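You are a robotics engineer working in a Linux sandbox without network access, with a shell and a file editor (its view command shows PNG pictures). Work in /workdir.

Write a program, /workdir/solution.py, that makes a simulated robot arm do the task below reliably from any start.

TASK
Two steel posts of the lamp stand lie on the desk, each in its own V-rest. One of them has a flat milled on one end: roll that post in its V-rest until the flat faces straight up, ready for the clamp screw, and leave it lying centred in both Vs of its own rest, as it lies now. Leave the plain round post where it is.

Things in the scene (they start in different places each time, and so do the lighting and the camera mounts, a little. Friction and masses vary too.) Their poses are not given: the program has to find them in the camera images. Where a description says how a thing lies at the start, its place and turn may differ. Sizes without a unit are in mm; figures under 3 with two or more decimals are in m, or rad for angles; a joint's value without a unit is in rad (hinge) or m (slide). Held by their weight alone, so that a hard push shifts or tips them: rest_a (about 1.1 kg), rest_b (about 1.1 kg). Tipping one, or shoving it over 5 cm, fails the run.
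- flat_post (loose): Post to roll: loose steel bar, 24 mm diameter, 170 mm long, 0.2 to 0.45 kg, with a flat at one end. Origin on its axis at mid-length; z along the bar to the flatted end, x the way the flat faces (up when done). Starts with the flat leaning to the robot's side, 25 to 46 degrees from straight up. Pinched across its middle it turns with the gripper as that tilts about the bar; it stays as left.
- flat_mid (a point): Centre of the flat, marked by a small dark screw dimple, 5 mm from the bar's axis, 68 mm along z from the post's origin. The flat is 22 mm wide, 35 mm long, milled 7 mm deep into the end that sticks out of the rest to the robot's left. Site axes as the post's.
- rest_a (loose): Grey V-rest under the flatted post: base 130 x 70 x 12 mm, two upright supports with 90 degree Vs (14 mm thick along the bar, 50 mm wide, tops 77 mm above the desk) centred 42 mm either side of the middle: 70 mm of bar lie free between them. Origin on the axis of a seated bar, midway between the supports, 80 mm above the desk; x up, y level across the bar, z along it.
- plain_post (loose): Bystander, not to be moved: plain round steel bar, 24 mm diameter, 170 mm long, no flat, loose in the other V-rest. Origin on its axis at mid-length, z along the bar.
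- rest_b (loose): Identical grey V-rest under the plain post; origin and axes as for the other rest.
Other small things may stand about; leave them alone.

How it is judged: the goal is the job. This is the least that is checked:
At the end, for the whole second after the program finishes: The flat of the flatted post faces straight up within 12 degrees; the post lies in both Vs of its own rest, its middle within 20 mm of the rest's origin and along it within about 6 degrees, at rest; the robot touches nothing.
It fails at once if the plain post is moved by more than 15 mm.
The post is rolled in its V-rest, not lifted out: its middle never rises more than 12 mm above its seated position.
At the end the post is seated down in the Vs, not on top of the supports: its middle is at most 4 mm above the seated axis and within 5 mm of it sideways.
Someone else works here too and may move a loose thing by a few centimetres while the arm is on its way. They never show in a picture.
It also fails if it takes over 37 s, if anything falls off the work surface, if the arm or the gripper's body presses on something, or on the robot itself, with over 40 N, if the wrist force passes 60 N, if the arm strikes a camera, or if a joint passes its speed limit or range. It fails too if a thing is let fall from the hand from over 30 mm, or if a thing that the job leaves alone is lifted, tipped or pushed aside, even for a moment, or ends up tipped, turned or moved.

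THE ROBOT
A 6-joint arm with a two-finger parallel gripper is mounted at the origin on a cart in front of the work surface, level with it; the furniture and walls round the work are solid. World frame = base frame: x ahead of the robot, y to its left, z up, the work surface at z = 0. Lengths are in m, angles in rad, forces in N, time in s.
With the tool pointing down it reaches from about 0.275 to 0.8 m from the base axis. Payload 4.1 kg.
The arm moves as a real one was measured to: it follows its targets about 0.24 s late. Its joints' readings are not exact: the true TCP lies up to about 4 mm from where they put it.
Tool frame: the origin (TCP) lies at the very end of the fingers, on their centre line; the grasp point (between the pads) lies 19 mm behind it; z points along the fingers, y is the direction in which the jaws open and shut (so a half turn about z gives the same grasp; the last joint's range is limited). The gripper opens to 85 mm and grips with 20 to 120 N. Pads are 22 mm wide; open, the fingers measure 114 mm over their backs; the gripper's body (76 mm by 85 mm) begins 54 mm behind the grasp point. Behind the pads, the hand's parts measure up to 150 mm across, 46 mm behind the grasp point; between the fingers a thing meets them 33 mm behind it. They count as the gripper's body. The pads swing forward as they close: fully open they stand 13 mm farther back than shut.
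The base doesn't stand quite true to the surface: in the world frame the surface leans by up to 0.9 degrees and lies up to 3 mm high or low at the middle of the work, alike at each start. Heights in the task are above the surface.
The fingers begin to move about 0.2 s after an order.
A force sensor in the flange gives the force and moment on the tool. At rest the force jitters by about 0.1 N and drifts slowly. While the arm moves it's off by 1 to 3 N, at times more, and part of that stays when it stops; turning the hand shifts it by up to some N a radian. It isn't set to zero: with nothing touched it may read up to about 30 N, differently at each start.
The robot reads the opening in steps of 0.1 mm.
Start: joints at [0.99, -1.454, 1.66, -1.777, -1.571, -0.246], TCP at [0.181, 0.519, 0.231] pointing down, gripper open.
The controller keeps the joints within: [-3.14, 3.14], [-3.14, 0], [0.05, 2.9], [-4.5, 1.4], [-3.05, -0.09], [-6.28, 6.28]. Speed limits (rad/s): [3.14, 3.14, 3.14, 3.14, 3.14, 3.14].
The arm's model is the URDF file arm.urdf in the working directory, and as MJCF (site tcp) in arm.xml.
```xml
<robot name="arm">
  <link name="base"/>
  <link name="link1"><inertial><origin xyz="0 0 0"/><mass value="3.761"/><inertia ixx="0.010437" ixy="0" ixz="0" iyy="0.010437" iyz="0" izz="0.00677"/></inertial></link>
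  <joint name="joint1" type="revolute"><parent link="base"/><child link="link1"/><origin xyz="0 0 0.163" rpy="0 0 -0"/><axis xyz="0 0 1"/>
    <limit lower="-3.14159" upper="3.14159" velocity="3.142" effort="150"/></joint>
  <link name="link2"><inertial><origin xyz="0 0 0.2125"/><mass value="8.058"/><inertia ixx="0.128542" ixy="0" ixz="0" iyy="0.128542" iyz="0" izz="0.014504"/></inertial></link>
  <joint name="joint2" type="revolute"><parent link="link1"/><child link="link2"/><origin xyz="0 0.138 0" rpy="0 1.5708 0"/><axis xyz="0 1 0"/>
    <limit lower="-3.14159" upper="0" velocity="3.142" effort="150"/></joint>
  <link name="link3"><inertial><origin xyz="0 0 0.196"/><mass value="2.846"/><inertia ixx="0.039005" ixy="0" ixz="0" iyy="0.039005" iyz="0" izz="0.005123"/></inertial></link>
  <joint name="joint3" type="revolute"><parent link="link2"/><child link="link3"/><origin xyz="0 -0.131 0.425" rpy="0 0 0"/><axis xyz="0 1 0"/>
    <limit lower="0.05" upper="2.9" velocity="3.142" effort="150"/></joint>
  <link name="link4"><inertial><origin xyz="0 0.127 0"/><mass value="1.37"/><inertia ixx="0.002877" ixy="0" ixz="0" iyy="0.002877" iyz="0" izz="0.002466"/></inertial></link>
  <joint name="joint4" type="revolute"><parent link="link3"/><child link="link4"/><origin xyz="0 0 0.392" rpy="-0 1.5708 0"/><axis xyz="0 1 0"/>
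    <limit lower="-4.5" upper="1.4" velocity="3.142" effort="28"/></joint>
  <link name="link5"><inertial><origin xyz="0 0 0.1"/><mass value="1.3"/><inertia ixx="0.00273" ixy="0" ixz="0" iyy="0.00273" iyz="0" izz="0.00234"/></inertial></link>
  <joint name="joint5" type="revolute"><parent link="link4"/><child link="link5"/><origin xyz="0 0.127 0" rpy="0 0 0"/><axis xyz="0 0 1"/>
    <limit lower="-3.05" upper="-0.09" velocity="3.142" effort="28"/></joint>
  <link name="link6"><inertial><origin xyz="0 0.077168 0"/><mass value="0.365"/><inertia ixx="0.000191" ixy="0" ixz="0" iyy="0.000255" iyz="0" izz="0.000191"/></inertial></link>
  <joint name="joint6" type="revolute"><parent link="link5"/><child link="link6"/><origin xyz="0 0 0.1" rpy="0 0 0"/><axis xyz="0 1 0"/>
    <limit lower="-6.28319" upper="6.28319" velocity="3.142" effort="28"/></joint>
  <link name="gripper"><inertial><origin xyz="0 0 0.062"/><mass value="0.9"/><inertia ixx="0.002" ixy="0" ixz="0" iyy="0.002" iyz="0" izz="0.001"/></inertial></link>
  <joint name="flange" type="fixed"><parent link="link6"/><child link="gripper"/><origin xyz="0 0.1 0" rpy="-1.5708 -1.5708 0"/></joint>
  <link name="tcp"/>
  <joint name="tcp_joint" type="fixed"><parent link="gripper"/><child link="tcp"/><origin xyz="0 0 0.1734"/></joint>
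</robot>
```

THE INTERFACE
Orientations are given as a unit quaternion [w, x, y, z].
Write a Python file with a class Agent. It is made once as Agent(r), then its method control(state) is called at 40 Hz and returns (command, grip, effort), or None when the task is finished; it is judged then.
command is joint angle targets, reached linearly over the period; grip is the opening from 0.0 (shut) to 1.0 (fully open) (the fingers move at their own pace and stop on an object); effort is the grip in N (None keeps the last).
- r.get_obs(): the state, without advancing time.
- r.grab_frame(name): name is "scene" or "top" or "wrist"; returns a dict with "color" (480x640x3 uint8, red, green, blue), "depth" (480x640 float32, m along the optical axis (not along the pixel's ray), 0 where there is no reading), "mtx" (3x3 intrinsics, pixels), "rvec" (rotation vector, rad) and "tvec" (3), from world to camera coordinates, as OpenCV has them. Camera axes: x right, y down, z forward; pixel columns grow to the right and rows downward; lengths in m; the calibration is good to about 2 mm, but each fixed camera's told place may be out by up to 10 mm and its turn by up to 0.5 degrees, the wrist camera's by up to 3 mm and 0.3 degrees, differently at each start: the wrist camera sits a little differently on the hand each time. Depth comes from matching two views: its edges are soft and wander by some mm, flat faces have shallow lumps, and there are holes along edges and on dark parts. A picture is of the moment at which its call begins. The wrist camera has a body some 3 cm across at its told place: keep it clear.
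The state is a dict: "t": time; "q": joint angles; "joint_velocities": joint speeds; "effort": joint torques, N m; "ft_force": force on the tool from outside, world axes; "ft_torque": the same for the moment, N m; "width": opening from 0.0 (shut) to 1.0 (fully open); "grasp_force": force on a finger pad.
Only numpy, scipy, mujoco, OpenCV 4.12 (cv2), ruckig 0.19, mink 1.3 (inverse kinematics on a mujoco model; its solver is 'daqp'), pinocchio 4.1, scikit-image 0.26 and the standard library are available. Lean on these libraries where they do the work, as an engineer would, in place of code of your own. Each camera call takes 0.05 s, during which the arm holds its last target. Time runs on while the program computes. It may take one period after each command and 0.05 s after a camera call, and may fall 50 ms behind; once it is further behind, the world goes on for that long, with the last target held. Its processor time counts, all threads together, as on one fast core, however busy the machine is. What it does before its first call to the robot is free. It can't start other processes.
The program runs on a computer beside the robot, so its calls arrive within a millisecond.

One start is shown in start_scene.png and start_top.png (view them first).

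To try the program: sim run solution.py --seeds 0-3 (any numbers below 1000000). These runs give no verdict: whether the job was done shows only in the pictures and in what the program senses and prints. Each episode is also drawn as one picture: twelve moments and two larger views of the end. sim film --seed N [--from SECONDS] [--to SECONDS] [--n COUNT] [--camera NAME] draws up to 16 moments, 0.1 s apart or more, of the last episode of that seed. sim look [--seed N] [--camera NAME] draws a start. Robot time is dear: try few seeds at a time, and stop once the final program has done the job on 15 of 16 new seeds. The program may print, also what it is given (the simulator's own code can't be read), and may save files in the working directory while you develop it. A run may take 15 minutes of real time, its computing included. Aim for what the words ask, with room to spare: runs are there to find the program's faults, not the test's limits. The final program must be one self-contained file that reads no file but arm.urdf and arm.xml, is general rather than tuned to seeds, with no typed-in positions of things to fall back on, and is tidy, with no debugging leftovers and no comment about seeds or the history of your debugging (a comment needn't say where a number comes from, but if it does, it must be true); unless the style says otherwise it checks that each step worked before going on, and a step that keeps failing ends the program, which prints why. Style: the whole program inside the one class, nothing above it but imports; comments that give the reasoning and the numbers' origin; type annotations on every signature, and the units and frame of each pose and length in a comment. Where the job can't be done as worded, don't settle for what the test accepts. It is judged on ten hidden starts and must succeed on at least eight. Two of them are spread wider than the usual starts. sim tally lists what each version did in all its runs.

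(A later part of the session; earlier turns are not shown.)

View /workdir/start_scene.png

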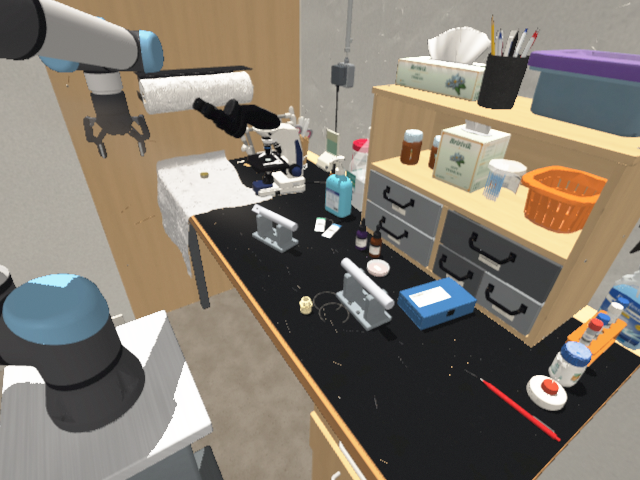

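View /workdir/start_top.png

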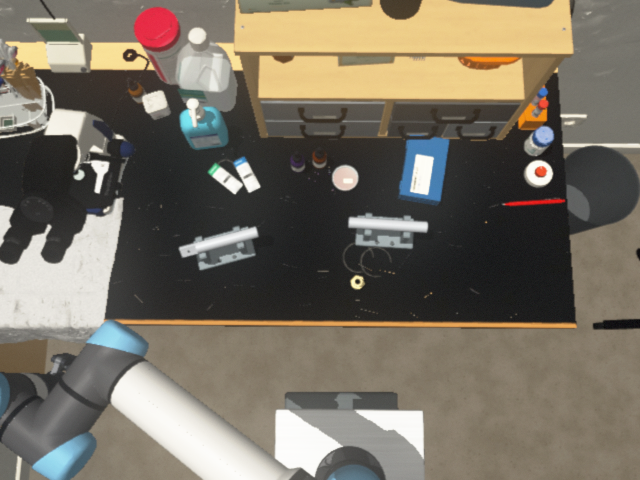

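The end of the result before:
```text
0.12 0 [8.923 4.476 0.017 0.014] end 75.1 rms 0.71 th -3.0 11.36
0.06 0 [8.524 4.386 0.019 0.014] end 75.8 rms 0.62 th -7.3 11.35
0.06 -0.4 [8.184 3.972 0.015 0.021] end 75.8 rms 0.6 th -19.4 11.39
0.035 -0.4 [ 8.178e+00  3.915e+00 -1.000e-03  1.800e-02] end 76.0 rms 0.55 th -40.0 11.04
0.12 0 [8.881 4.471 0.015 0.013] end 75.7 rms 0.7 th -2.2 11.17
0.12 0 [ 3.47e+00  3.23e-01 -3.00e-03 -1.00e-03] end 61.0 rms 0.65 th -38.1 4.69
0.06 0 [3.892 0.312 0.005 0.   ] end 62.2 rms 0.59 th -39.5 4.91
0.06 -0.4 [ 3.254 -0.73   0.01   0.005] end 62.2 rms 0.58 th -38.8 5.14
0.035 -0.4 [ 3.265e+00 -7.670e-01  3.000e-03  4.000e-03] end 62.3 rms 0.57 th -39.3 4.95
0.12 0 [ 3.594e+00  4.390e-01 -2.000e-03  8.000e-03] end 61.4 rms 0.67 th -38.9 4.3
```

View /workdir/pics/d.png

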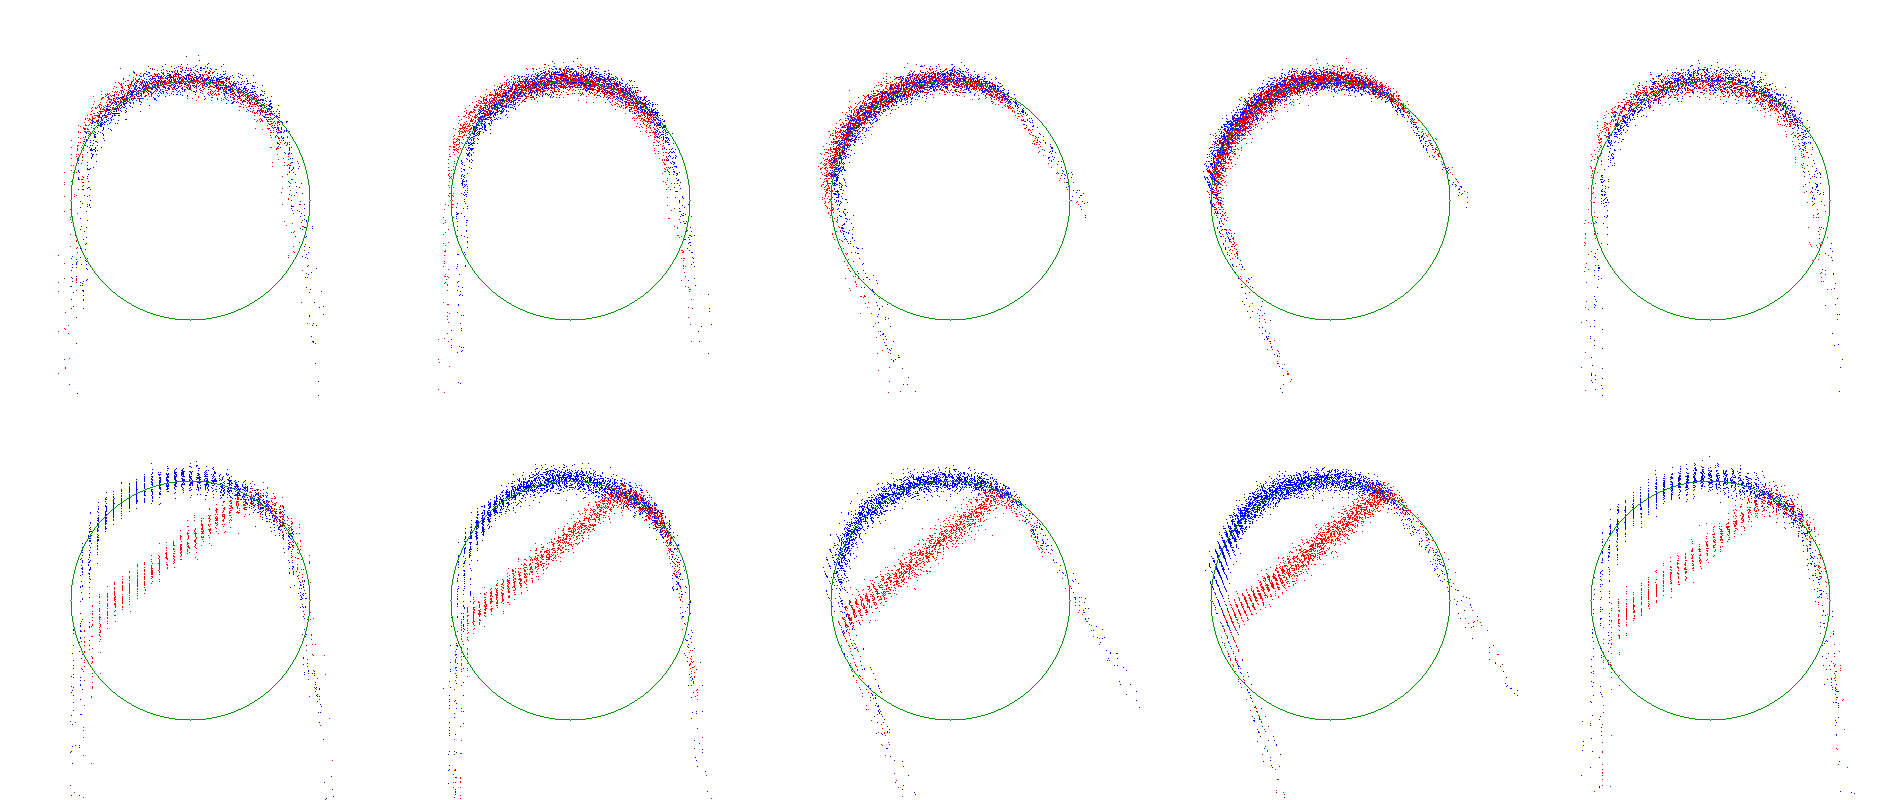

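```bash
cd /workdir; cat > dev/f.py <<'E'
import cv2,numpy as np,pickle,sys,mujoco
L=pickle.load(open('data/c0.pkl','rb'))[2:]
g=pickle.load(open('data/g0.pkl','rb'));L=[(0,g['wrist'],g['obs'])]+L
m=mujoco.MjModel.from_xml_path('arm.xml');dd=mujoco.MjData(m);o=[]
for tag,f,ob in L:
    R=cv2.Rodrigues(f['rvec'])[0];K=f['mtx'];D=f['depth']
    v,u=np.mgrid[:480,:640]
    P=((np.dstack([(u-K[0,2])/K[0,0]*D,(v-K[1,2])/K[1,1]*D,D])-f['tvec'])@R)[D>0]
    dd.qpos[:]=ob['q'];mujoco.mj_kinematics(m,dd);Rt=dd.site_xmat[0].reshape(3,3);p=dd.site_xpos[0]
    Q=(P-p)@Rt*1e3;Q=Q[(Q[:,2]<5)&(Q[:,2]>-70)&(abs(Q[:,0])<40)&(abs(Q[:,1])<70)]
    hw=ob['width']*42.5
    S=Q[(Q[:,2]>-38)&(Q[:,2]<-16)&(abs(Q[:,0])<7)&(abs(abs(Q[:,1])-hw)<7)]
    a,b=np.median(S[S[:,1]<0,1]),np.median(S[S[:,1]>0,1]);print(round(hw,1),len(S),a.round(2),b.round(2),((a+b)/2).round(2))
    im=np.full((800,620,3),255,np.uint8)
    for x in Q:
        cv2.circle(im,(int(310+x[1]*5),int(30-x[2]*5)),0,(255,0,0))
        if -38<x[2]<-16: cv2.circle(im,(int(310+x[1]*5),int(600-x[0]*5)),0,(0,0,255))
    cv2.line(im,(310,0),(310,800),(0,0,0));cv2.line(im,(0,30),(620,30),(0,0,0));cv2.line(im,(0,600),(620,600),(0,0,0));o.append(im)
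cv2.imwrite('pics/d.png',np.hstack([o[0],o[1],o[3]]))
E
python dev/f.py
cat > dev/k.py <<'E'
import numpy as np,mujoco,mink
from scipy.spatial.transform import Rotation as Rot
m=mujoco.MjModel.from_xml_path('arm.xml');c=mink.Configuration(m);task=mink.FrameTask('tcp','site',1,1)
def ik(p,R,q):
    c.update(q);task.set_target(mink.SE3.from_rotation_and_translation(mink.SO3.from_matrix(R),p))
    for i in range(60):
        v=mink.solve_ik(c,[task],1.,'daqp',1e-4);c.integrate_inplace(v/max(1,abs(v).max()/.2),1.)
    return c.q.copy()
def seg(a,b): return np.linspace(a,b,20)
for x in(.36,.42,.5):
  for y in(0,.15,-.3):
    for t in(0,-15,-25,-35,25):
        a=np.array([0,1.,0]);z=np.array([0,0,-1.]);R=Rot.from_rotvec(a*np.radians(t)).as_matrix()@np.c_[a,np.cross(z,a),z]
        q=ik(np.array([x,y,.08])+R[:,2]*-.03,R,np.array([0,-1.5,2,-2,-1.57,-1.57]))
        X=c.data.xpos;up=np.r_[seg(X[2],X[2]+c.data.xmat[2].reshape(3,3)[:,2]*.425),seg(X[1],X[2]),seg([0,0,0],X[1])]
        w=np.r_[seg(X[4],X[5]),seg(X[5],X[6]),seg(X[6],X[7])]
        print(x,y,t,q.round(2),'gap',round(np.linalg.norm(up[:,None]-w,axis=2).min()-.06-.045,3))
E
python dev/k.py
```

View /workdir/pics/d.png

```text
42.5 1180 -42.12 43.45 0.66
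42.5 1327 -45.1 40.3 -2.4
42.5 1364 -45.01 40.37 -2.32
25.5 871 -27.94 23.48 -2.23
25.5 851 -28.08 23.3 -2.39
25.5 890 -28.01 23.35 -2.33
42.5 1331 -45.01 40.3 -2.35
42.5 1332 -44.94 40.42 -2.26
25.5 848 -27.94 23.36 -2.29
25.5 888 -28.05 23.24 -2.41
25.5 879 -27.95 23.41 -2.27
0.36 0 0 [-0.38 -1.83  2.34 -2.08 -1.57 -1.95] gap 0.178
0.36 0 -15 [-0.5  -2.04  2.55 -2.32 -1.45 -2.05] gap 0.114
0.36 0 -25 [-0.62 -2.19  2.7  -2.44 -1.32 -2.14] gap 0.064
0.36 0 -35 [-0.8  -2.42  2.84 -2.44 -1.14 -2.28] gap 0.013
0.36 0 25 [-0.28 -1.49  1.99 -1.66 -1.69 -1.82] gap 0.252
0.36 0.15 0 [ 0.04 -1.74  2.27 -2.1  -1.57 -1.53] gap 0.195
0.36 0.15 -15 [ 0.06 -1.89  2.48 -2.43 -1.59 -1.52] gap 0.135
0.36 0.15 -25 [ 0.07 -1.94  2.62 -2.69 -1.6  -1.51] gap 0.09
0.36 0.15 -35 [ 0.08 -1.93  2.76 -3.01 -1.62 -1.5 ] gap 0.041
0.36 0.15 25 [ 0.03 -1.43  1.93 -1.63 -1.56 -1.54] gap 0.262
0.36 -0.3 0 [-0.98 -1.54  2.08 -2.12 -1.57 -2.56] gap 0.236
0.36 -0.3 -15 [-1.15 -1.65  2.26 -2.29 -1.33 -2.71] gap 0.199
0.36 -0.3 -25 [-1.27 -1.69  2.36 -2.38 -1.15 -2.82] gap 0.171
0.36 -0.3 -35 [-1.41 -1.71  2.46 -2.43 -0.97 -2.94] gap 0.142
0.36 -0.3 25 [-0.79 -1.29  1.79 -1.75 -1.87 -2.31] gap 0.278
0.42 0 0 [-0.32 -1.66  2.2  -2.12 -1.57 -1.9 ] gap 0.211
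0.42 0 -15 [-0.4  -1.82  2.43 -2.43 -1.47 -1.96] gap 0.151
0.42 0 -25 [-0.48 -1.9   2.58 -2.65 -1.38 -2.01] gap 0.102
0.42 0 -35 [-0.58 -1.94  2.74 -2.9  -1.25 -2.06] gap 0.048
0.42 0 25 [-0.25 -1.35  1.83 -1.63 -1.67 -1.8 ] gap 0.274
0.42 0.15 0 [ 0.04 -1.59  2.14 -2.12 -1.57 -1.53] gap 0.225
0.42 0.15 -15 [ 0.05 -1.72  2.36 -2.48 -1.58 -1.53] gap 0.171
0.42 0.15 -25 [ 0.05 -1.75  2.51 -2.76 -1.59 -1.52] gap 0.128
0.42 0.15 -35 [ 0.06 -1.72  2.64 -3.1  -1.61 -1.52] gap 0.083
0.42 0.15 25 [ 0.03 -1.31  1.77 -1.6  -1.56 -1.54] gap 0.279
0.42 -0.3 0 [-0.88 -1.43  1.96 -2.11 -1.57 -2.45] gap 0.258
0.42 -0.3 -15 [-1.02 -1.53  2.15 -2.33 -1.35 -2.58] gap 0.222
0.42 -0.3 -25 [-1.13 -1.57  2.27 -2.47 -1.18 -2.66] gap 0.194
0.42 -0.3 -35 [-1.24 -1.58  2.39 -2.6  -1.   -2.74] gap 0.164
0.42 -0.3 25 [-0.72 -1.18  1.62 -1.68 -1.85 -2.24] gap 0.286
0.5 0 0 [-0.27 -1.46  2.   -2.11 -1.57 -1.84] gap 0.251
0.5 0 -15 [-0.32 -1.59  2.25 -2.48 -1.49 -1.88] gap 0.201
0.5 0 -25 [-0.37 -1.63  2.4  -2.75 -1.42 -1.91] gap 0.159
0.5 0 -35 [-0.42 -1.63  2.55 -3.06 -1.33 -1.92] gap 0.114
0.5 0 25 [-0.21 -1.17  1.59 -1.56 -1.66 -1.77] gap 0.287
0.5 0.15 0 [ 0.03 -1.41  1.95 -2.1  -1.57 -1.54] gap 0.26
0.5 0.15 -15 [ 0.04 -1.52  2.18 -2.49 -1.58 -1.53] gap 0.216
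0.5 0.15 -25 [ 0.04 -1.55  2.33 -2.78 -1.59 -1.53] gap 0.179
0.5 0.15 -35 [ 0.05 -1.53  2.46 -3.12 -1.6  -1.53] gap 0.141
0.5 0.15 25 [ 0.03 -1.13  1.53 -1.53 -1.56 -1.55] gap 0.287
0.5 -0.3 0 [-0.77 -1.28  1.77 -2.07 -1.57 -2.34] gap 0.279
0.5 -0.3 -15 [-0.88 -1.38  1.99 -2.35 -1.37 -2.43] gap 0.253
0.5 -0.3 -25 [-0.96 -1.42  2.13 -2.54 -1.22 -2.49] gap 0.228
0.5 -0.3 -35 [-1.05 -1.43  2.25 -2.73 -1.05 -2.53] gap 0.2
0.5 -0.3 25 [-0.64 -1.02  1.38 -1.57 -1.83 -2.16] gap 0.287
```

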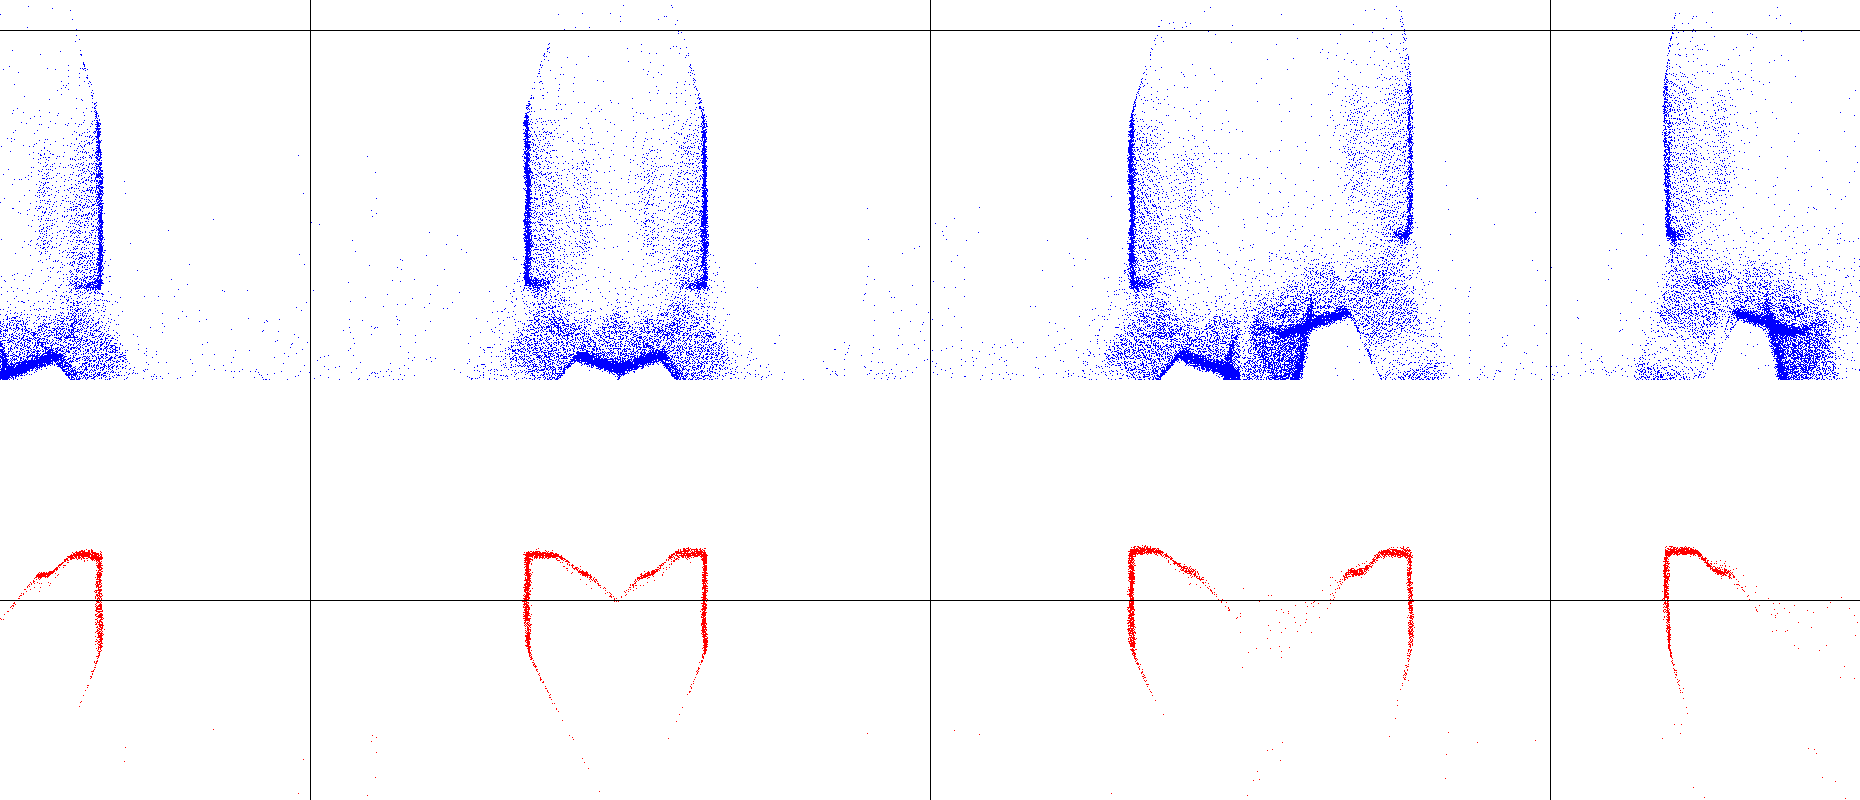

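```bash
cd /workdir; cat > solution.py <<'E'
from collections.abc import Generator
from typing import Any, NamedTuple

import cv2
import mink
import mujoco
import numpy as np
import ruckig
from scipy.optimize import least_squares
from scipy.spatial.transform import Rotation


class Agent:
    """Rolls the flatted post in its V-rest until the flat faces up.

    The top camera finds both posts. The wrist camera tells which has the flat and
    measures its lean. The hand pinches the post across its middle, tilts about the
    post's axis by that lean, lets go, and looks again to check the result.

    Lengths are in m, angles in rad, forces in N, times in s. Frames:
      world: the robot's base frame.
      tool:  origin at the TCP, z along the fingers, y the way the jaws move.
      post:  origin at a post's middle; x level across it, away from the robot;
             y along it, to the robot's left; z up. It does not roll with the post.
    A lean or tilt is a turn about the post frame's y, from straight up; a positive
    one tips the top away from the robot.

    Steps that take time are generators which yield once per control period.
    """

    class Failure(Exception):
        """A step went wrong; the text says why."""

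    class Post(NamedTuple):
        centre: np.ndarray  # middle of the axis, m, world
        axes: np.ndarray  # rotation, post frame to world
        lean: float | None = None  # of the flat, rad; None if no flat was seen

    PERIOD = 0.025  # s, 40 Hz
    TIME_LIMIT = 37.0  # s, from the task
    ATTEMPT_TIME = 11.0  # s, allowed for one approach, roll and check

    # Sizes from the task description, m.
    RADIUS = 0.012
    HALF_LENGTH = 0.085
    AXIS_HEIGHT = 0.080  # seated axis above the desk
    FLAT_OFFSET = 0.005  # axis to flat
    FLAT_LENGTH = 0.035
    SUPPORT_OFFSET = 0.042  # middle of the rest to each support, along the post
    FULL_OPENING = 0.085
    GRASP_DEPTH = 0.019  # TCP back to the middle of the pads
    PAD_SWING = 0.013  # how much farther back the pads stand when fully open

    # Distances of the TCP from the post's axis, m, back along the fingers.
    LOOK_STANDOFF = 0.09  # the wrist camera sees the whole post and its surroundings
    NEAR_STANDOFF = 0.03  # the fingertips still clear the post by 18 mm

    OPENING = 0.7  # 60 mm: 18 mm free each side, and the lower finger stays high
    GRIP_FORCE = 30.0  # N, ample for a post that weighs at most 4.4 N
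    BUMP_FORCE = 12.0  # N, well above the sensor's 1 to 3 N error in motion
    MAX_ROLL = np.radians(60)  # per grasp; keeps the hand's body off the rest
    GOOD_LEAN = np.radians(4)  # a third of the task's 12 degrees
    GOOD_SHIFT = 0.006  # m, post off the rest's middle; the task allows 20 mm

    def __init__(self, r: Any) -> None:
        self.model = mujoco.MjModel.from_xml_path("arm.xml")
        self.arm = mink.Configuration(self.model)
        self.tcp_task = mink.FrameTask("tcp", "site", 1.0, 1.0)
        self.limits = [mink.ConfigurationLimit(self.model)]
        self.robot = r
        self.state = r.get_obs()
        self.command = np.array(self.state["q"])  # joint targets, rad
        self.grip = 1.0
        # Commanded TCP pose: position in m and rotation, tool to world.
        self.position, self.rotation = self._tcp_pose(self.command)
        self.camera_error = np.zeros(3)  # of wrist camera points, m, tool frame
        self.steps = self._run()

    def control(self, state: dict) -> tuple[np.ndarray, float, float] | None:
        self.state = state
        try:
            next(self.steps)
        except StopIteration:
            return None
        except self.Failure as failure:
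            print(f"Stopped: {failure}")
            return None
        return self.command, self.grip, self.GRIP_FORCE

    # ------------------------------------------------------------------ the job

    def _run(self) -> Generator[None, None, None]:
        self._calibrate_wrist_camera()
        post, shift = yield from self._find_flatted_post()
        trouble = "none"
        while abs(post.lean) > self.GOOD_LEAN or abs(shift) > self.GOOD_SHIFT:
            if self.state["t"] > self.TIME_LIMIT - self.ATTEMPT_TIME:
                raise self.Failure(f"no time for another try: {self._describe(post, shift)};"
                                   f" last trouble: {trouble}")
            try:
                yield from self._roll_once(post, shift)
            except self.Failure as failure:
                trouble = str(failure)
                print(f"Backing off: {trouble}")
            yield from self._release_and_withdraw()
            post, shift = yield from self._inspect(post)
            if post.lean is None:
                raise self.Failure("the flat can no longer be seen")
        print(f"Done: {self._describe(post, shift)}")

    def _describe(self, post: Post, shift: float) -> str:
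        """Words for the post's state; shift is in m along the post, from the rest's middle."""
        return (f"the flat leans {np.degrees(post.lean):.1f} degrees and the post lies "
                f"{1000 * shift:.1f} mm along from the middle of its rest")

    def _find_flatted_post(self) -> Generator[None, None, tuple[Post, float]]:
        """Visits the posts from left to right; returns what _inspect saw of the flatted one."""
        trouble = "no post in the top camera's picture"
        for _ in range(2):
            posts = self._survey()
            for guess in sorted(posts, key=self._bearing, reverse=True):
                if self.state["t"] > self.TIME_LIMIT - self.ATTEMPT_TIME:
                    break
                try:
                    post, shift = yield from self._inspect(guess)
                except self.Failure as failure:
                    trouble = str(failure)
                    continue
                if post.lean is not None:
                    return post, shift
                trouble = "only a plain post was seen"
        raise self.Failure(f"no flatted post found: {trouble}")

    def _bearing(self, post: Post) -> float:
        """Direction of the post from the base, rad about world z."""
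        return float(np.arctan2(post.centre[1], post.centre[0]))

    def _inspect(self, guess: Post) -> Generator[None, None, tuple[Post, float]]:
        """Looks down on a post; returns it and its shift from the rest's middle (m, post y)."""
        trouble = "the post keeps moving"
        for _ in range(4):
            yield from self._travel(*self._hand_pose(guess, 0.0, self.LOOK_STANDOFF))
            points, eye = self._wrist_points()
            # It may have been moved by a few cm; the other post's middle is over 17 cm off.
            found = self._match_posts(points[:, :2] - guess.centre[:2],
                                      points[:, 2] - guess.centre[2], 0.19, 1)
            if not found:
                trouble = "no post under the wrist camera"
                continue
            offset, axes = found[0]
            guess = self.Post(guess.centre + np.r_[offset, 0.0], axes)
            if np.linalg.norm(offset) > 0.025:
                continue  # too oblique a view of the flat: move over it first
            try:
                post = self._fit_post(points, eye, guess)
                return post, self._shift_in_rest(points, post)
            except self.Failure as failure:
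                trouble = str(failure)
        raise self.Failure(trouble)

    def _roll_once(self, post: Post, shift: float) -> Generator[None, None, None]:
        """Grasps and rolls the post, undoing its shift (m, post y) in the rest as well."""
        self.grip = self.OPENING
        # The roll is shared between both sides of upright. A near post gets more of it
        # on the far side, so the wrist clears the upper arm; a far post gets more on
        # the near side, so the wrist stays out of what stands at the back of the desk.
        # At 0.49 m ahead of the base there is room for even shares.
        roll = np.clip(-post.lean, -self.MAX_ROLL, self.MAX_ROLL)
        share = np.clip((0.49 - post.centre[0]) / 0.2, -0.6, 0.6)
        tilt = (share * abs(roll) - roll) / 2

        # A look before and after the fingers go down catches a post that was moved.
        yield from self._move(*self._hand_pose(post, tilt, self.NEAR_STANDOFF))
        post = self._look_again(post, 0.008)
        slide = -shift if abs(shift) > self.GOOD_SHIFT / 2 else 0.0  # m, post y
        # Half the slide either side of the rest's middle keeps the fingers off the supports.
        pinch = post._replace(centre=post.centre + post.axes[:, 1] * slide / 2)
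        yield from self._move(*self._hand_pose(pinch, tilt, -self.GRASP_DEPTH), guarded=True)
        lean = (post.lean + self._look_again(post, 0.003).lean) / 2

        free_force = yield from self._mean_force()
        yield from self._close_on_post()
        roll = np.clip(-lean, -self.MAX_ROLL, self.MAX_ROLL)
        yield from self._turn(pinch, tilt, roll, slide, free_force)

    def _look_again(self, post: Post, tolerance: float) -> Post:
        """Measures the flatted post anew; it must be within tolerance (m) of where it was."""
        seen = self._fit_post(*self._wrist_points(), post)
        if seen.lean is None:
            raise self.Failure("the flat is not where it was")
        if (np.linalg.norm(seen.centre - post.centre) > tolerance
                or seen.axes[:, 1] @ post.axes[:, 1] < np.cos(np.radians(4))):
            raise self.Failure("the post has moved")
        return seen

    def _close_on_post(self) -> Generator[None, None, None]:
        self.grip = 0.0
        for _ in range(round(2.0 / self.PERIOD)):
            yield
            if self.state["grasp_force"] > self.GRIP_FORCE / 2:
                break
        yield from self._wait(0.2)
        gap = self.state["width"] * self.FULL_OPENING  # m
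        if abs(gap - 2 * self.RADIUS) > 0.004:
            raise self.Failure(f"the jaws stopped at {1000 * gap:.1f} mm, not on the post")

    def _turn(self, pinch: Post, tilt: float, roll: float, slide: float,
              free_force: np.ndarray) -> Generator[None, None, None]:
        """Tilts the hand from tilt by roll (rad) about the post and slides it (m, post y).

        The arm is stiff, so the pivot gives way to the force from the Vs, which is the
        reading less free_force (N, world). The post thus stays down in the Vs without
        being forced against them.
        """
        give = np.zeros(3)  # m, post frame
        shares = self._profile(max(abs(roll) / 0.5, abs(slide) / 0.02), 0.4)
        for share in shares + [1.0] * round(0.6 / self.PERIOD):
            force = (self.state["ft_force"] - free_force) @ pinch.axes  # N, post frame
            if np.linalg.norm(force) > 30.0:  # half the wrist's limit
                raise self.Failure("the post jams in its rest")
            # Up to 3 N may be sensor error. The gain (m/s per N) is low because the arm
            # answers 0.24 s late; 4 mm of give covers the arm's position error.
            excess = (force - np.clip(force, -3.0, 3.0)) * [1, 0, 1]
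            give = np.clip(give + 0.0002 * excess * self.PERIOD, -0.004, 0.004)
            pivot = pinch.centre + pinch.axes @ (give + [0.0, share * slide, 0.0])  # m, world
            self._command_pose(*self._hand_pose(pinch._replace(centre=pivot),
                                                tilt + share * roll, -self.GRASP_DEPTH))
            yield

    def _release_and_withdraw(self) -> Generator[None, None, None]:
        """Opens the jaws and backs out along the fingers until they are clear of the post."""
        self.grip = self.OPENING
        for _ in range(round(2.0 / self.PERIOD)):
            yield
            if self.state["width"] > self.OPENING - 0.1:
                break
        else:
            raise self.Failure("the jaws do not open")
        back = self.GRASP_DEPTH + self.NEAR_STANDOFF  # m, along the fingers
        yield from self._move(self.position - self.rotation[:, 2] * back, self.rotation,
                              settle=False)

    # ------------------------------------------------------------------ vision

    def _points(self, camera: str) -> tuple[np.ndarray, np.ndarray]:
        """A camera's depth points (n x 3) and its own place, both in m, world."""
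        frame = self.robot.grab_frame(camera)
        rows, columns = np.nonzero(frame["depth"])
        depth = frame["depth"][rows, columns]
        k = frame["mtx"]
        local = np.column_stack([(columns - k[0, 2]) / k[0, 0] * depth,
                                 (rows - k[1, 2]) / k[1, 1] * depth, depth])
        to_camera = cv2.Rodrigues(np.asarray(frame["rvec"], float))[0]
        eye = -np.ravel(frame["tvec"]) @ to_camera
        return local @ to_camera + eye, eye

    def _wrist_points(self) -> tuple[np.ndarray, np.ndarray]:
        """As _points for the wrist camera (m, world), less its mounting error."""
        points, eye = self._points("wrist")
        error = self.rotation @ self.camera_error
        return points - error, eye - error

    def _calibrate_wrist_camera(self) -> None:
        """Measures the camera's mounting error on the open pads, whose place is known.

        Left in, its 3 mm would push the post up the side of the Vs. The error along
        the post (tool x) does no harm and is left.
        """
        position, rotation = self._tcp_pose(self.state["q"])
        half_gap = self.state["width"] * self.FULL_OPENING / 2  # m
        pad_middle = -self.GRASP_DEPTH - self.PAD_SWING  # m, tool z
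        pad_back = pad_middle - self.GRASP_DEPTH  # m, tool z
        for _ in range(3):
            x, y, z = ((self._points("wrist")[0] - position) @ rotation).T  # m, tool
            strip = np.abs(x) < 0.007
            faces = strip & (np.abs(z - pad_middle) < 0.011) & (np.abs(np.abs(y) - half_gap) < 0.007)
            left, right = y[faces & (y < 0)], y[faces & (y > 0)]
            if min(len(left), len(right)) < 100:
                continue
            across = (np.median(left) + np.median(right)) / 2
            into_pad = np.abs(y - across) - half_gap
            backs = strip & (np.abs(z - pad_back) < 0.006) & (np.abs(into_pad - 0.0025) < 0.001)
            if backs.sum() >= 20:
                self.camera_error = np.array([0.0, across, np.median(z[backs]) - pad_back])
                return
        raise self.Failure("the wrist camera does not see the pads")

    def _survey(self) -> list[Post]:
        """Rough poses of up to two posts, from the top camera."""
        points, _ = self._points("top")
        reach = np.hypot(points[:, 0], points[:, 1])
        points = points[(points[:, 0] > 0.25) & (reach < 0.9)]  # past the cart, about in reach
        # The desk leans and so does the camera: heights count from a fitted plane.
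        design = np.column_stack([points[:, :2], np.ones(len(points))])
        plane = np.zeros(3)  # desk z = plane . (x, y, 1), m, world
        for band in (0.03, 0.012, 0.006):
            on_desk = np.abs(points[:, 2] - design @ plane) < band
            plane = np.linalg.lstsq(design[on_desk], points[on_desk, 2], rcond=None)[0]
        middle = np.median(points[on_desk, :2], axis=0)  # m, world
        found = self._match_posts(points[:, :2] - middle,
                                  points[:, 2] - design @ plane - self.AXIS_HEIGHT, 0.65, 2)
        return [self.Post(np.r_[middle + xy, plane @ np.r_[middle + xy, 1] + self.AXIS_HEIGHT], axes)
                for xy, axes in found]

    def _match_posts(self, xy: np.ndarray, height: np.ndarray, span: float,
                     count: int) -> list[tuple[np.ndarray, np.ndarray]]:
        """Finds up to count post-shaped ridges by template matching in a plan view.

        xy (m, world axes, searched to +-span) and height (m, above a seated axis) give
        the points. Returns each ridge's middle in the same xy and its post frame's axes.
        """
        cell = 0.004  # m, two pixels of the top camera
        size = round(2 * span / cell)
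        level = (np.abs(height - 0.002) < 0.018) & (np.abs(xy).max(axis=1) < span - cell)
        plan = np.zeros((size, size), np.float32)
        plan[tuple(((xy[level] + span) / cell).astype(int).T)] = 1.0

        # The score is the filled share of the post's outline less that of a border round
        # it, so wide things of the same height score nothing.
        grid_x, grid_y = np.mgrid[-26:27, -26:27] * cell
        yaws = np.radians(np.arange(-60, 61, 4))
        scores = []
        for yaw in yaws:
            across = np.abs(grid_x * np.cos(yaw) + grid_y * np.sin(yaw))
            along = np.abs(grid_y * np.cos(yaw) - grid_x * np.sin(yaw))
            outline = (across < self.RADIUS) & (along < self.HALF_LENGTH)
            border = (across < 0.032) & (along < self.HALF_LENGTH + 0.012) & ~outline
            template = outline / outline.sum() - border / border.sum()
            scores.append(cv2.filter2D(plan, -1, template, borderType=cv2.BORDER_CONSTANT))
        scores = np.array(scores)

        found = []
        for _ in range(count):
            k, i, j = np.unravel_index(scores.argmax(), scores.shape)
            if scores[k, i, j] < 0.45:
                break
            found.append(((np.array([i, j]) + 0.5) * cell - span,
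                          Rotation.from_euler("z", yaws[k]).as_matrix()))
            # Blank this post: no other can be within a rest's width and a post's length.
            scores[:, max(i - 15, 0):i + 16, max(j - 35, 0):j + 36] = 0.0
        return found

    def _fit_post(self, points: np.ndarray, eye: np.ndarray, guess: Post) -> Post:
        """Fits a post near guess to points seen from eye (both m, world)."""
        points = points[np.abs(points[:, 2] - guess.centre[2]) < 0.025]
        points = points[np.linalg.norm(points - guess.centre, axis=1) < 0.12]
        centre, axes = guess.centre, guess.axes

        def off_surface(line: np.ndarray, p: np.ndarray) -> np.ndarray:
            """Distance (m) of p (m, post frame) outside a cylinder; line: x, z and slopes."""
            return np.hypot(p[:, 0] - line[0] - line[2] * p[:, 1],
                            p[:, 2] - line[1] - line[3] * p[:, 1]) - self.RADIUS

        # Each pass takes a thinner shell round the round part. Depth is smeared towards
        # the outline, so only the side that faces the camera is used.
        for shell in (0.010, 0.004, 0.002):
            p = (points - centre) @ axes
            view = ((eye - centre) @ axes)[[0, 2]]
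            radial = np.hypot(p[:, 0], p[:, 2])
            facing = p[:, [0, 2]] @ view / np.linalg.norm(view) > 0.5 * radial
            p = p[facing & (np.abs(radial - self.RADIUS) < shell)
                  & (p[:, 1] > -0.075) & (p[:, 1] < 0.040)]
            if len(p) < 600:
                raise self.Failure("too little of the post is in view")
            fit = least_squares(off_surface, np.zeros(4), args=(p[::3],), loss="soft_l1",
                                f_scale=0.0005, x_scale=[0.001, 0.001, 0.02, 0.02])
            centre = centre + axes @ [fit.x[0], 0.0, fit.x[1]]
            along = axes @ [fit.x[2], 1.0, fit.x[3]]
            along /= np.linalg.norm(along)
            across = np.cross(along, [0.0, 0.0, 1.0])
            across /= np.linalg.norm(across)
            axes = np.column_stack([across, along, np.cross(across, along)])
        if fit.fun.std() > 0.001:  # depth noise alone leaves about 0.6 mm
            raise self.Failure("what is in view is not a 24 mm bar")

        # The left end is where the run of points along the top first breaks off.
        p = (points - centre) @ axes
        p = p[(np.hypot(p[:, 0], p[:, 2]) < self.RADIUS + 0.002) & (p[:, 1] > 0.0)]
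        run = np.r_[np.sort(p[p[:, 2] > 0.0, 1]), np.inf]
        last = np.argmax(np.diff(run) > 0.004) if len(run) > 1 else 0
        if last < 200:
            raise self.Failure("the post's end is not in view")
        end = run[last - 10]  # m, post y; the last few points are strays
        on_end = (p[:, 1] < end - 0.004) & (p[:, 1] > end - self.FLAT_LENGTH + 0.004)
        return self.Post(centre + axes[:, 1] * (end - self.HALF_LENGTH), axes,
                         self._flat_lean(p[on_end][:, [0, 2]]))

    def _flat_lean(self, section: np.ndarray) -> float | None:
        """Lean (rad) of the flat in an end's cross-section (m, post x and z), if it has one."""

        def split(lean: float) -> tuple[np.ndarray, np.ndarray]:
            """Each point's place across and height over a flat at that lean (rad), m."""
            return (section @ [np.cos(lean), -np.sin(lean)],
                    section @ [np.sin(lean), np.cos(lean)] - self.FLAT_OFFSET)

        # The middle 14 mm of the flat is clear of the soft edges, and lies inside the
        # steel of a plain post, where there can be no points.
        leans = np.radians(np.arange(-80, 81, 4))
        votes = [np.sum((np.abs(across) < 0.007) & (np.abs(over) < 0.0012))
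                 for across, over in map(split, leans)]
        if max(votes) < max(100, 0.2 * len(section)):
            return None
        lean = leans[np.argmax(votes)]
        for _ in range(3):
            across, over = split(lean)
            face = (np.abs(across) < 0.007) & (np.abs(over) < 0.0025)
            lean -= np.arctan(np.polyfit(across[face], over[face], 1)[0])
        return float(lean)

    def _shift_in_rest(self, points: np.ndarray, post: Post) -> float:
        """The post's shift from its rest's middle (m, post y), given points in m, world.

        The supports' tops show on both sides of the post, 3 mm below a seated axis;
        finding all four there also shows that the post lies in both Vs.
        """
        p = (points[np.abs(points[:, 2] - post.centre[2]) < 0.015] - post.centre) @ post.axes
        p = p[(np.abs(np.abs(p[:, 0]) - 0.019) < 0.004) & (np.abs(p[:, 2] + 0.003) < 0.0035)]
        places = []
        for side in (-1, 1):
            for support in (-self.SUPPORT_OFFSET, self.SUPPORT_OFFSET):
                top = p[(side * p[:, 0] > 0) & (np.abs(p[:, 1] - support) < self.SUPPORT_OFFSET)]
                if len(top) < 20:
                    raise self.Failure("the post is not seen lying in both Vs")
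                places.append(np.median(top[:, 1]))
        return -float(np.mean(places))

    # ------------------------------------------------------------------ motion

    def _tcp_pose(self, q: np.ndarray) -> tuple[np.ndarray, np.ndarray]:
        """TCP position (m) and rotation in the world at joint angles q (rad)."""
        self.arm.update(q)
        pose = self.arm.get_transform_frame_to_world("tcp", "site")
        return pose.translation(), pose.rotation().as_matrix()

    def _hand_pose(self, post: Post, tilt: float, standoff: float) -> tuple[np.ndarray, np.ndarray]:
        """TCP pose (m, world) that points at the post from tilt (rad) and standoff (m).

        Tool x runs along the post to the left, which puts the wrist camera over the flat.
        """
        upright = np.array([[0.0, 1.0, 0.0], [1.0, 0.0, 0.0], [0.0, 0.0, -1.0]])
        rotation = post.axes @ Rotation.from_euler("y", tilt).as_matrix() @ upright
        return post.centre - rotation[:, 2] * standoff, rotation

    def _command_pose(self, position: np.ndarray, rotation: np.ndarray) -> None:
        """Sets the joint targets for a TCP pose (m, world) close to the last one."""
        self.arm.update(self.command)
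        self.tcp_task.set_target(
            mink.SE3.from_rotation_and_translation(mink.SO3.from_matrix(rotation), position))
        for _ in range(2):
            step = mink.solve_ik(self.arm, [self.tcp_task], 1.0, "daqp", 1e-6, limits=self.limits)
            self.arm.integrate_inplace(step, 1.0)
        too_fast = np.abs(self.arm.q - self.command).max() > 2.8 * self.PERIOD  # limit 3.14 rad/s
        if too_fast or np.linalg.norm(self.tcp_task.compute_error(self.arm)) > 0.002:
            raise self.Failure("the arm cannot follow the path")
        self.command, self.position, self.rotation = self.arm.q.copy(), position, rotation

    def _profile(self, cruise: float, ramp: float) -> list[float]:
        """Jerk-limited progress from 0 to 1, one value per period.

        The way would take cruise (s) at top speed, which is reached in about ramp (s).
        """
        speed = 1.0 / max(cruise, 0.01)
        limits = ruckig.InputParameter(1)
        limits.target_position = [1.0]
        limits.max_velocity = [speed]
        limits.max_acceleration = [speed / ramp]
        limits.max_jerk = [4 * speed / ramp**2]
        trajectory = ruckig.Trajectory(1)
        ruckig.Ruckig(1).calculate(limits, trajectory)
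        times = np.arange(self.PERIOD, trajectory.duration, self.PERIOD)
        return [trajectory.at_time(t)[0][0] for t in times] + [1.0]

    def _travel(self, position: np.ndarray, rotation: np.ndarray) -> Generator[None, None, None]:
        """Moves to a TCP pose (m, world) over the desk.

        A long way is bent towards the base, to 0.42 m from its axis, so that the hand
        passes in front of the tall things on the desk, yet stays in easy reach.
        """
        via = None
        if np.linalg.norm(position - self.position) > 0.15:
            via = (self.position + position) / 2
            via[:2] *= 0.42 / np.linalg.norm(via[:2])
        yield from self._move(position, rotation, via=via)

    def _move(self, position: np.ndarray, rotation: np.ndarray, via: np.ndarray | None = None,
              guarded: bool = False, settle: bool = True) -> Generator[None, None, None]:
        """Moves the TCP to a pose (m, world), straight or curving towards via (m, world).

        A guarded move is slow and fails when the hand touches something.
        """
        start, start_rotation = self.position, self.rotation
        via = (start + position) / 2 if via is None else via
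        turn = Rotation.from_matrix(rotation @ start_rotation.T).as_rotvec()
        length = np.linalg.norm(via - start) + np.linalg.norm(position - via)  # m
        speed = 0.06 if guarded else 0.35  # m/s
        shares = self._profile(max(length / speed, np.linalg.norm(turn) / 0.9),  # 0.9 rad/s
                               0.2 if guarded else 0.35)
        free_force = self.state["ft_force"].copy()  # N, world

        # The arm trails its targets by 0.24 s; after twice that it is all but still.
        for s in shares + [1.0] * (round(0.48 / self.PERIOD) if settle else 0):
            if guarded and np.linalg.norm(self.state["ft_force"] - free_force) > self.BUMP_FORCE:
                self.command = np.array(self.state["q"])
                self.position, self.rotation = self._tcp_pose(self.command)
                raise self.Failure("the hand touched something on its way down")
            self._command_pose((1 - s) ** 2 * start + 2 * s * (1 - s) * via + s**2 * position,
                               Rotation.from_rotvec(s * turn).as_matrix() @ start_rotation)
            yield
        if settle and np.abs(self.state["q"] - self.command).max() > 0.01:
            raise self.Failure("the arm did not reach its target")

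    def _wait(self, duration: float) -> Generator[None, None, None]:
        """Holds the targets for duration (s)."""
        for _ in range(round(duration / self.PERIOD)):
            yield

    def _mean_force(self) -> Generator[None, None, np.ndarray]:
        """The force reading (N, world) averaged over 0.1 s."""
        readings = []
        for _ in self._wait(0.1):
            yield
            readings.append(self.state["ft_force"])
        return np.mean(readings, axis=0)
E
cat > dev/tail.py <<'E'


Base = Agent
class Agent(Base):
    def __init__(s, r):
        import os
        s.fr=[]; s.tr=[]; s.ff=None
        class W:
            def get_obs(_): return r.get_obs()
            def grab_frame(_, n):
                f=r.grab_frame(n); s.fr.append((n,f,s.state)); return f
        super().__init__(W())
    def control(s, st):
        o=super().control(st)
        s.tr.append((st,s.command.copy()))
        if o is None:
            import pickle,os
            n=len([f for f in os.listdir('/workdir/data') if f.startswith('r')])
            pickle.dump((s.fr,s.tr),open(f'/workdir/data/r{n}.pkl','wb')); print('saved',n)
        return o
    def _calibrate_wrist_camera(s):
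        super()._calibrate_wrist_camera(); print('cam',(s.camera_error*1e3).round(2))
    def _survey(s):
        o=super()._survey(); print('survey',[(p.centre.round(3).tolist(),round(np.degrees(np.arctan2(p.axes[1,0],p.axes[0,0])))) for p in o]); return o
    def _fit_post(s,*a):
        p=super()._fit_post(*a); print(f"t{s.state['t']:.1f} fit",(p.centre*1e3).round(1),'yaw %.1f pitch %.1f'%(np.degrees(np.arctan2(p.axes[1,0],p.axes[0,0])),np.degrees(p.axes[2,1])),None if p.lean is None else round(np.degrees(p.lean),1),'lag %.4f'%abs(s.state['q']-s.command).max()); return p
    def _turn(s,pinch,tilt,roll,slide,ff):
        out=[]
        print('turn',np.degrees([tilt,roll]).round(1),'slide',slide,'gap %.1f'%(s.state['width']*85),'gf %.1f'%s.state['grasp_force'])
        for i,_ in enumerate(super()._turn(pinch,tilt,roll,slide,ff)):
            if i%10==0: out.append('(%.1f %.1f)'%tuple(((s.state['ft_force']-ff)@pinch.axes)[[0,2]]))
            yield
        print(' F',*out,'give',(((s.position-s.rotation[:,2]*.019)-pinch.centre)@pinch.axes*1e3).round(2))
        s.fl=s.state['ft_force'];s.ax=pinch.axes
        try: s._fit_post(*s._wrist_points(),pinch)
        except s.Failure as e: print(e)
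    def _move(s,*a,**k):
        if k.get('settle') is False and hasattr(s,'fl'): print(' true end force',((s.fl-s.state['ft_force'])@s.ax).round(1))
        yield from super()._move(*a,**k)
E
cat solution.py dev/tail.py > dev/dbg.py; sim run dev/dbg.py --seeds 0-2
```

```text
seed 0: ran (12.17 s, 0.1 s of it while the program computed)
  peaks (forces smoothed over 0.04 s; joint_speed as a share of its limit): {'wrist_N': 7.41, 'joint_speed': 0.36}
  printed:
    cam [ 0.    0.76 -0.43]
    survey [([0.494, -0.231, 0.081], 8), ([0.486, 0.033, 0.084], -16)]
    t2.8 fit [482.6  41.5  80.8] yaw -17.1 pitch 0.5 -28.7 lag 0.0009
    t4.0 fit [482.9  42.2  81.2] yaw -17.1 pitch 0.7 -28.9 lag 0.0027
    t5.6 fit [482.9  42.2  81.3] yaw -17.2 pitch 0.8 -29.5 lag 0.0005
    turn [-13.8  29.2] slide 0.0 gap 23.0 gf 30.7
     F (-0.9 1.7) (-0.4 1.9) (-2.8 4.9) (-4.3 5.9) (-1.5 1.6) (0.5 -2.5) (0.4 -2.3) (0.4 -2.3) (0.3 -1.9) give [-0.07 -0.    0.24]
    t8.6 fit [482.7  42.1  81.2] yaw -17.0 pitch 0.6 0.2 lag 0.0004
     true end force [ 0.7  0.1 -2.7]
    t10.8 fit [482.9  41.5  80.8] yaw -17.2 pitch 0.6 1.7 lag 0.0010
    Done: the flat leans 1.7 degrees and the post lies -1.8 mm along from the middle of its rest
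    saved 1
seed 1: ran (14.61 s, 0.16 s of it while the program computed)
  peaks (forces smoothed over 0.04 s; joint_speed as a share of its limit): {'wrist_N': 6.49, 'joint_speed': 0.38}
  printed:
    cam [ 0.   -2.35  0.09]
    survey [([0.541, 0.251, 0.079], -16), ([0.465, -0.061, 0.073], 16)]
    t2.6 fit [545.  234.2  84.5] yaw -15.4 pitch 0.7 None lag 0.0011
    t4.6 fit [473.4 -75.3  80.3] yaw 14.9 pitch 0.0 -39.9 lag 0.0015
    t6.0 fit [472.8 -74.8  80.2] yaw 15.0 pitch 0.1 -39.7 lag 0.0021
    t7.6 fit [472.8 -73.6  80.2] yaw 15.0 pitch 0.1 -40.1 lag 0.0006
    turn [-18.3  39.9] slide 0.0 gap 22.8 gf 30.7
     F (-0.1 2.2) (-0.5 2.6) (-0.6 3.9) (-1.0 6.1) (1.7 2.9) (4.4 0.3) (4.8 -1.3) (5.1 -3.2) (4.6 -4.7) (4.2 -5.1) give [ 0.45  0.   -0.04]
    t10.9 fit [473.1 -73.8  79.9] yaw 15.2 pitch -0.2 -0.3 lag 0.0004
     true end force [ 1.4 -0.2 -1.7]
    t13.3 fit [473.1 -75.4  80.3] yaw 15.0 pitch 0.1 -1.0 lag 0.0009
    Done: the flat leans -1.0 degrees and the post lies -2.2 mm along from the middle of its rest
    saved 2
seed 2: ran (12.62 s, 0.22 s of it while the program computed)
  peaks (forces smoothed over 0.04 s; joint_speed as a share of its limit): {'wrist_N': 6.92, 'joint_speed': 0.43}
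  printed:
    cam [0.   0.04 0.54]
    survey [([0.526, -0.075, 0.084], -8), ([0.518, 0.141, 0.087], -12)]
    t2.7 fit [506.6 134.9  82.6] yaw -14.7 pitch 0.6 -37.3 lag 0.0008
    t4.1 fit [506.  135.7  83.1] yaw -14.7 pitch 1.1 -38.1 lag 0.0027
    t5.7 fit [505.8 136.   82.8] yaw -14.9 pitch 1.2 -37.8 lag 0.0004
    turn [-20.2  37.9] slide 0.0 gap 22.8 gf 30.8
     F (-0.8 0.7) (-0.6 0.5) (-2.7 3.1) (-4.1 5.9) (-0.6 0.7) (1.3 -2.6) (1.7 -3.2) (1.3 -4.2) (2.1 -4.1) (1.9 -3.8) give [-0.06 -0.   -0.04]
    t9.0 fit [505.9 135.8  82.6] yaw -14.8 pitch 0.8 0.0 lag 0.0005
     true end force [ 1.1  0.  -2.8]
    t11.3 fit [507.1 135.4  82.6] yaw -14.6 pitch 0.8 1.5 lag 0.0010
    Done: the flat leans 1.5 degrees and the post lies -1.4 mm along from the middle of its rest
    saved 0
seed 0 drawn, picture: /workdir/pics/film_5_0.png
seed 1 drawn, picture: /workdir/pics/film_5_1.png
seed 2 drawn, picture: /workdir/pics/film_5_2.png
3 run
```

View /workdir/pics/film_5_1.png

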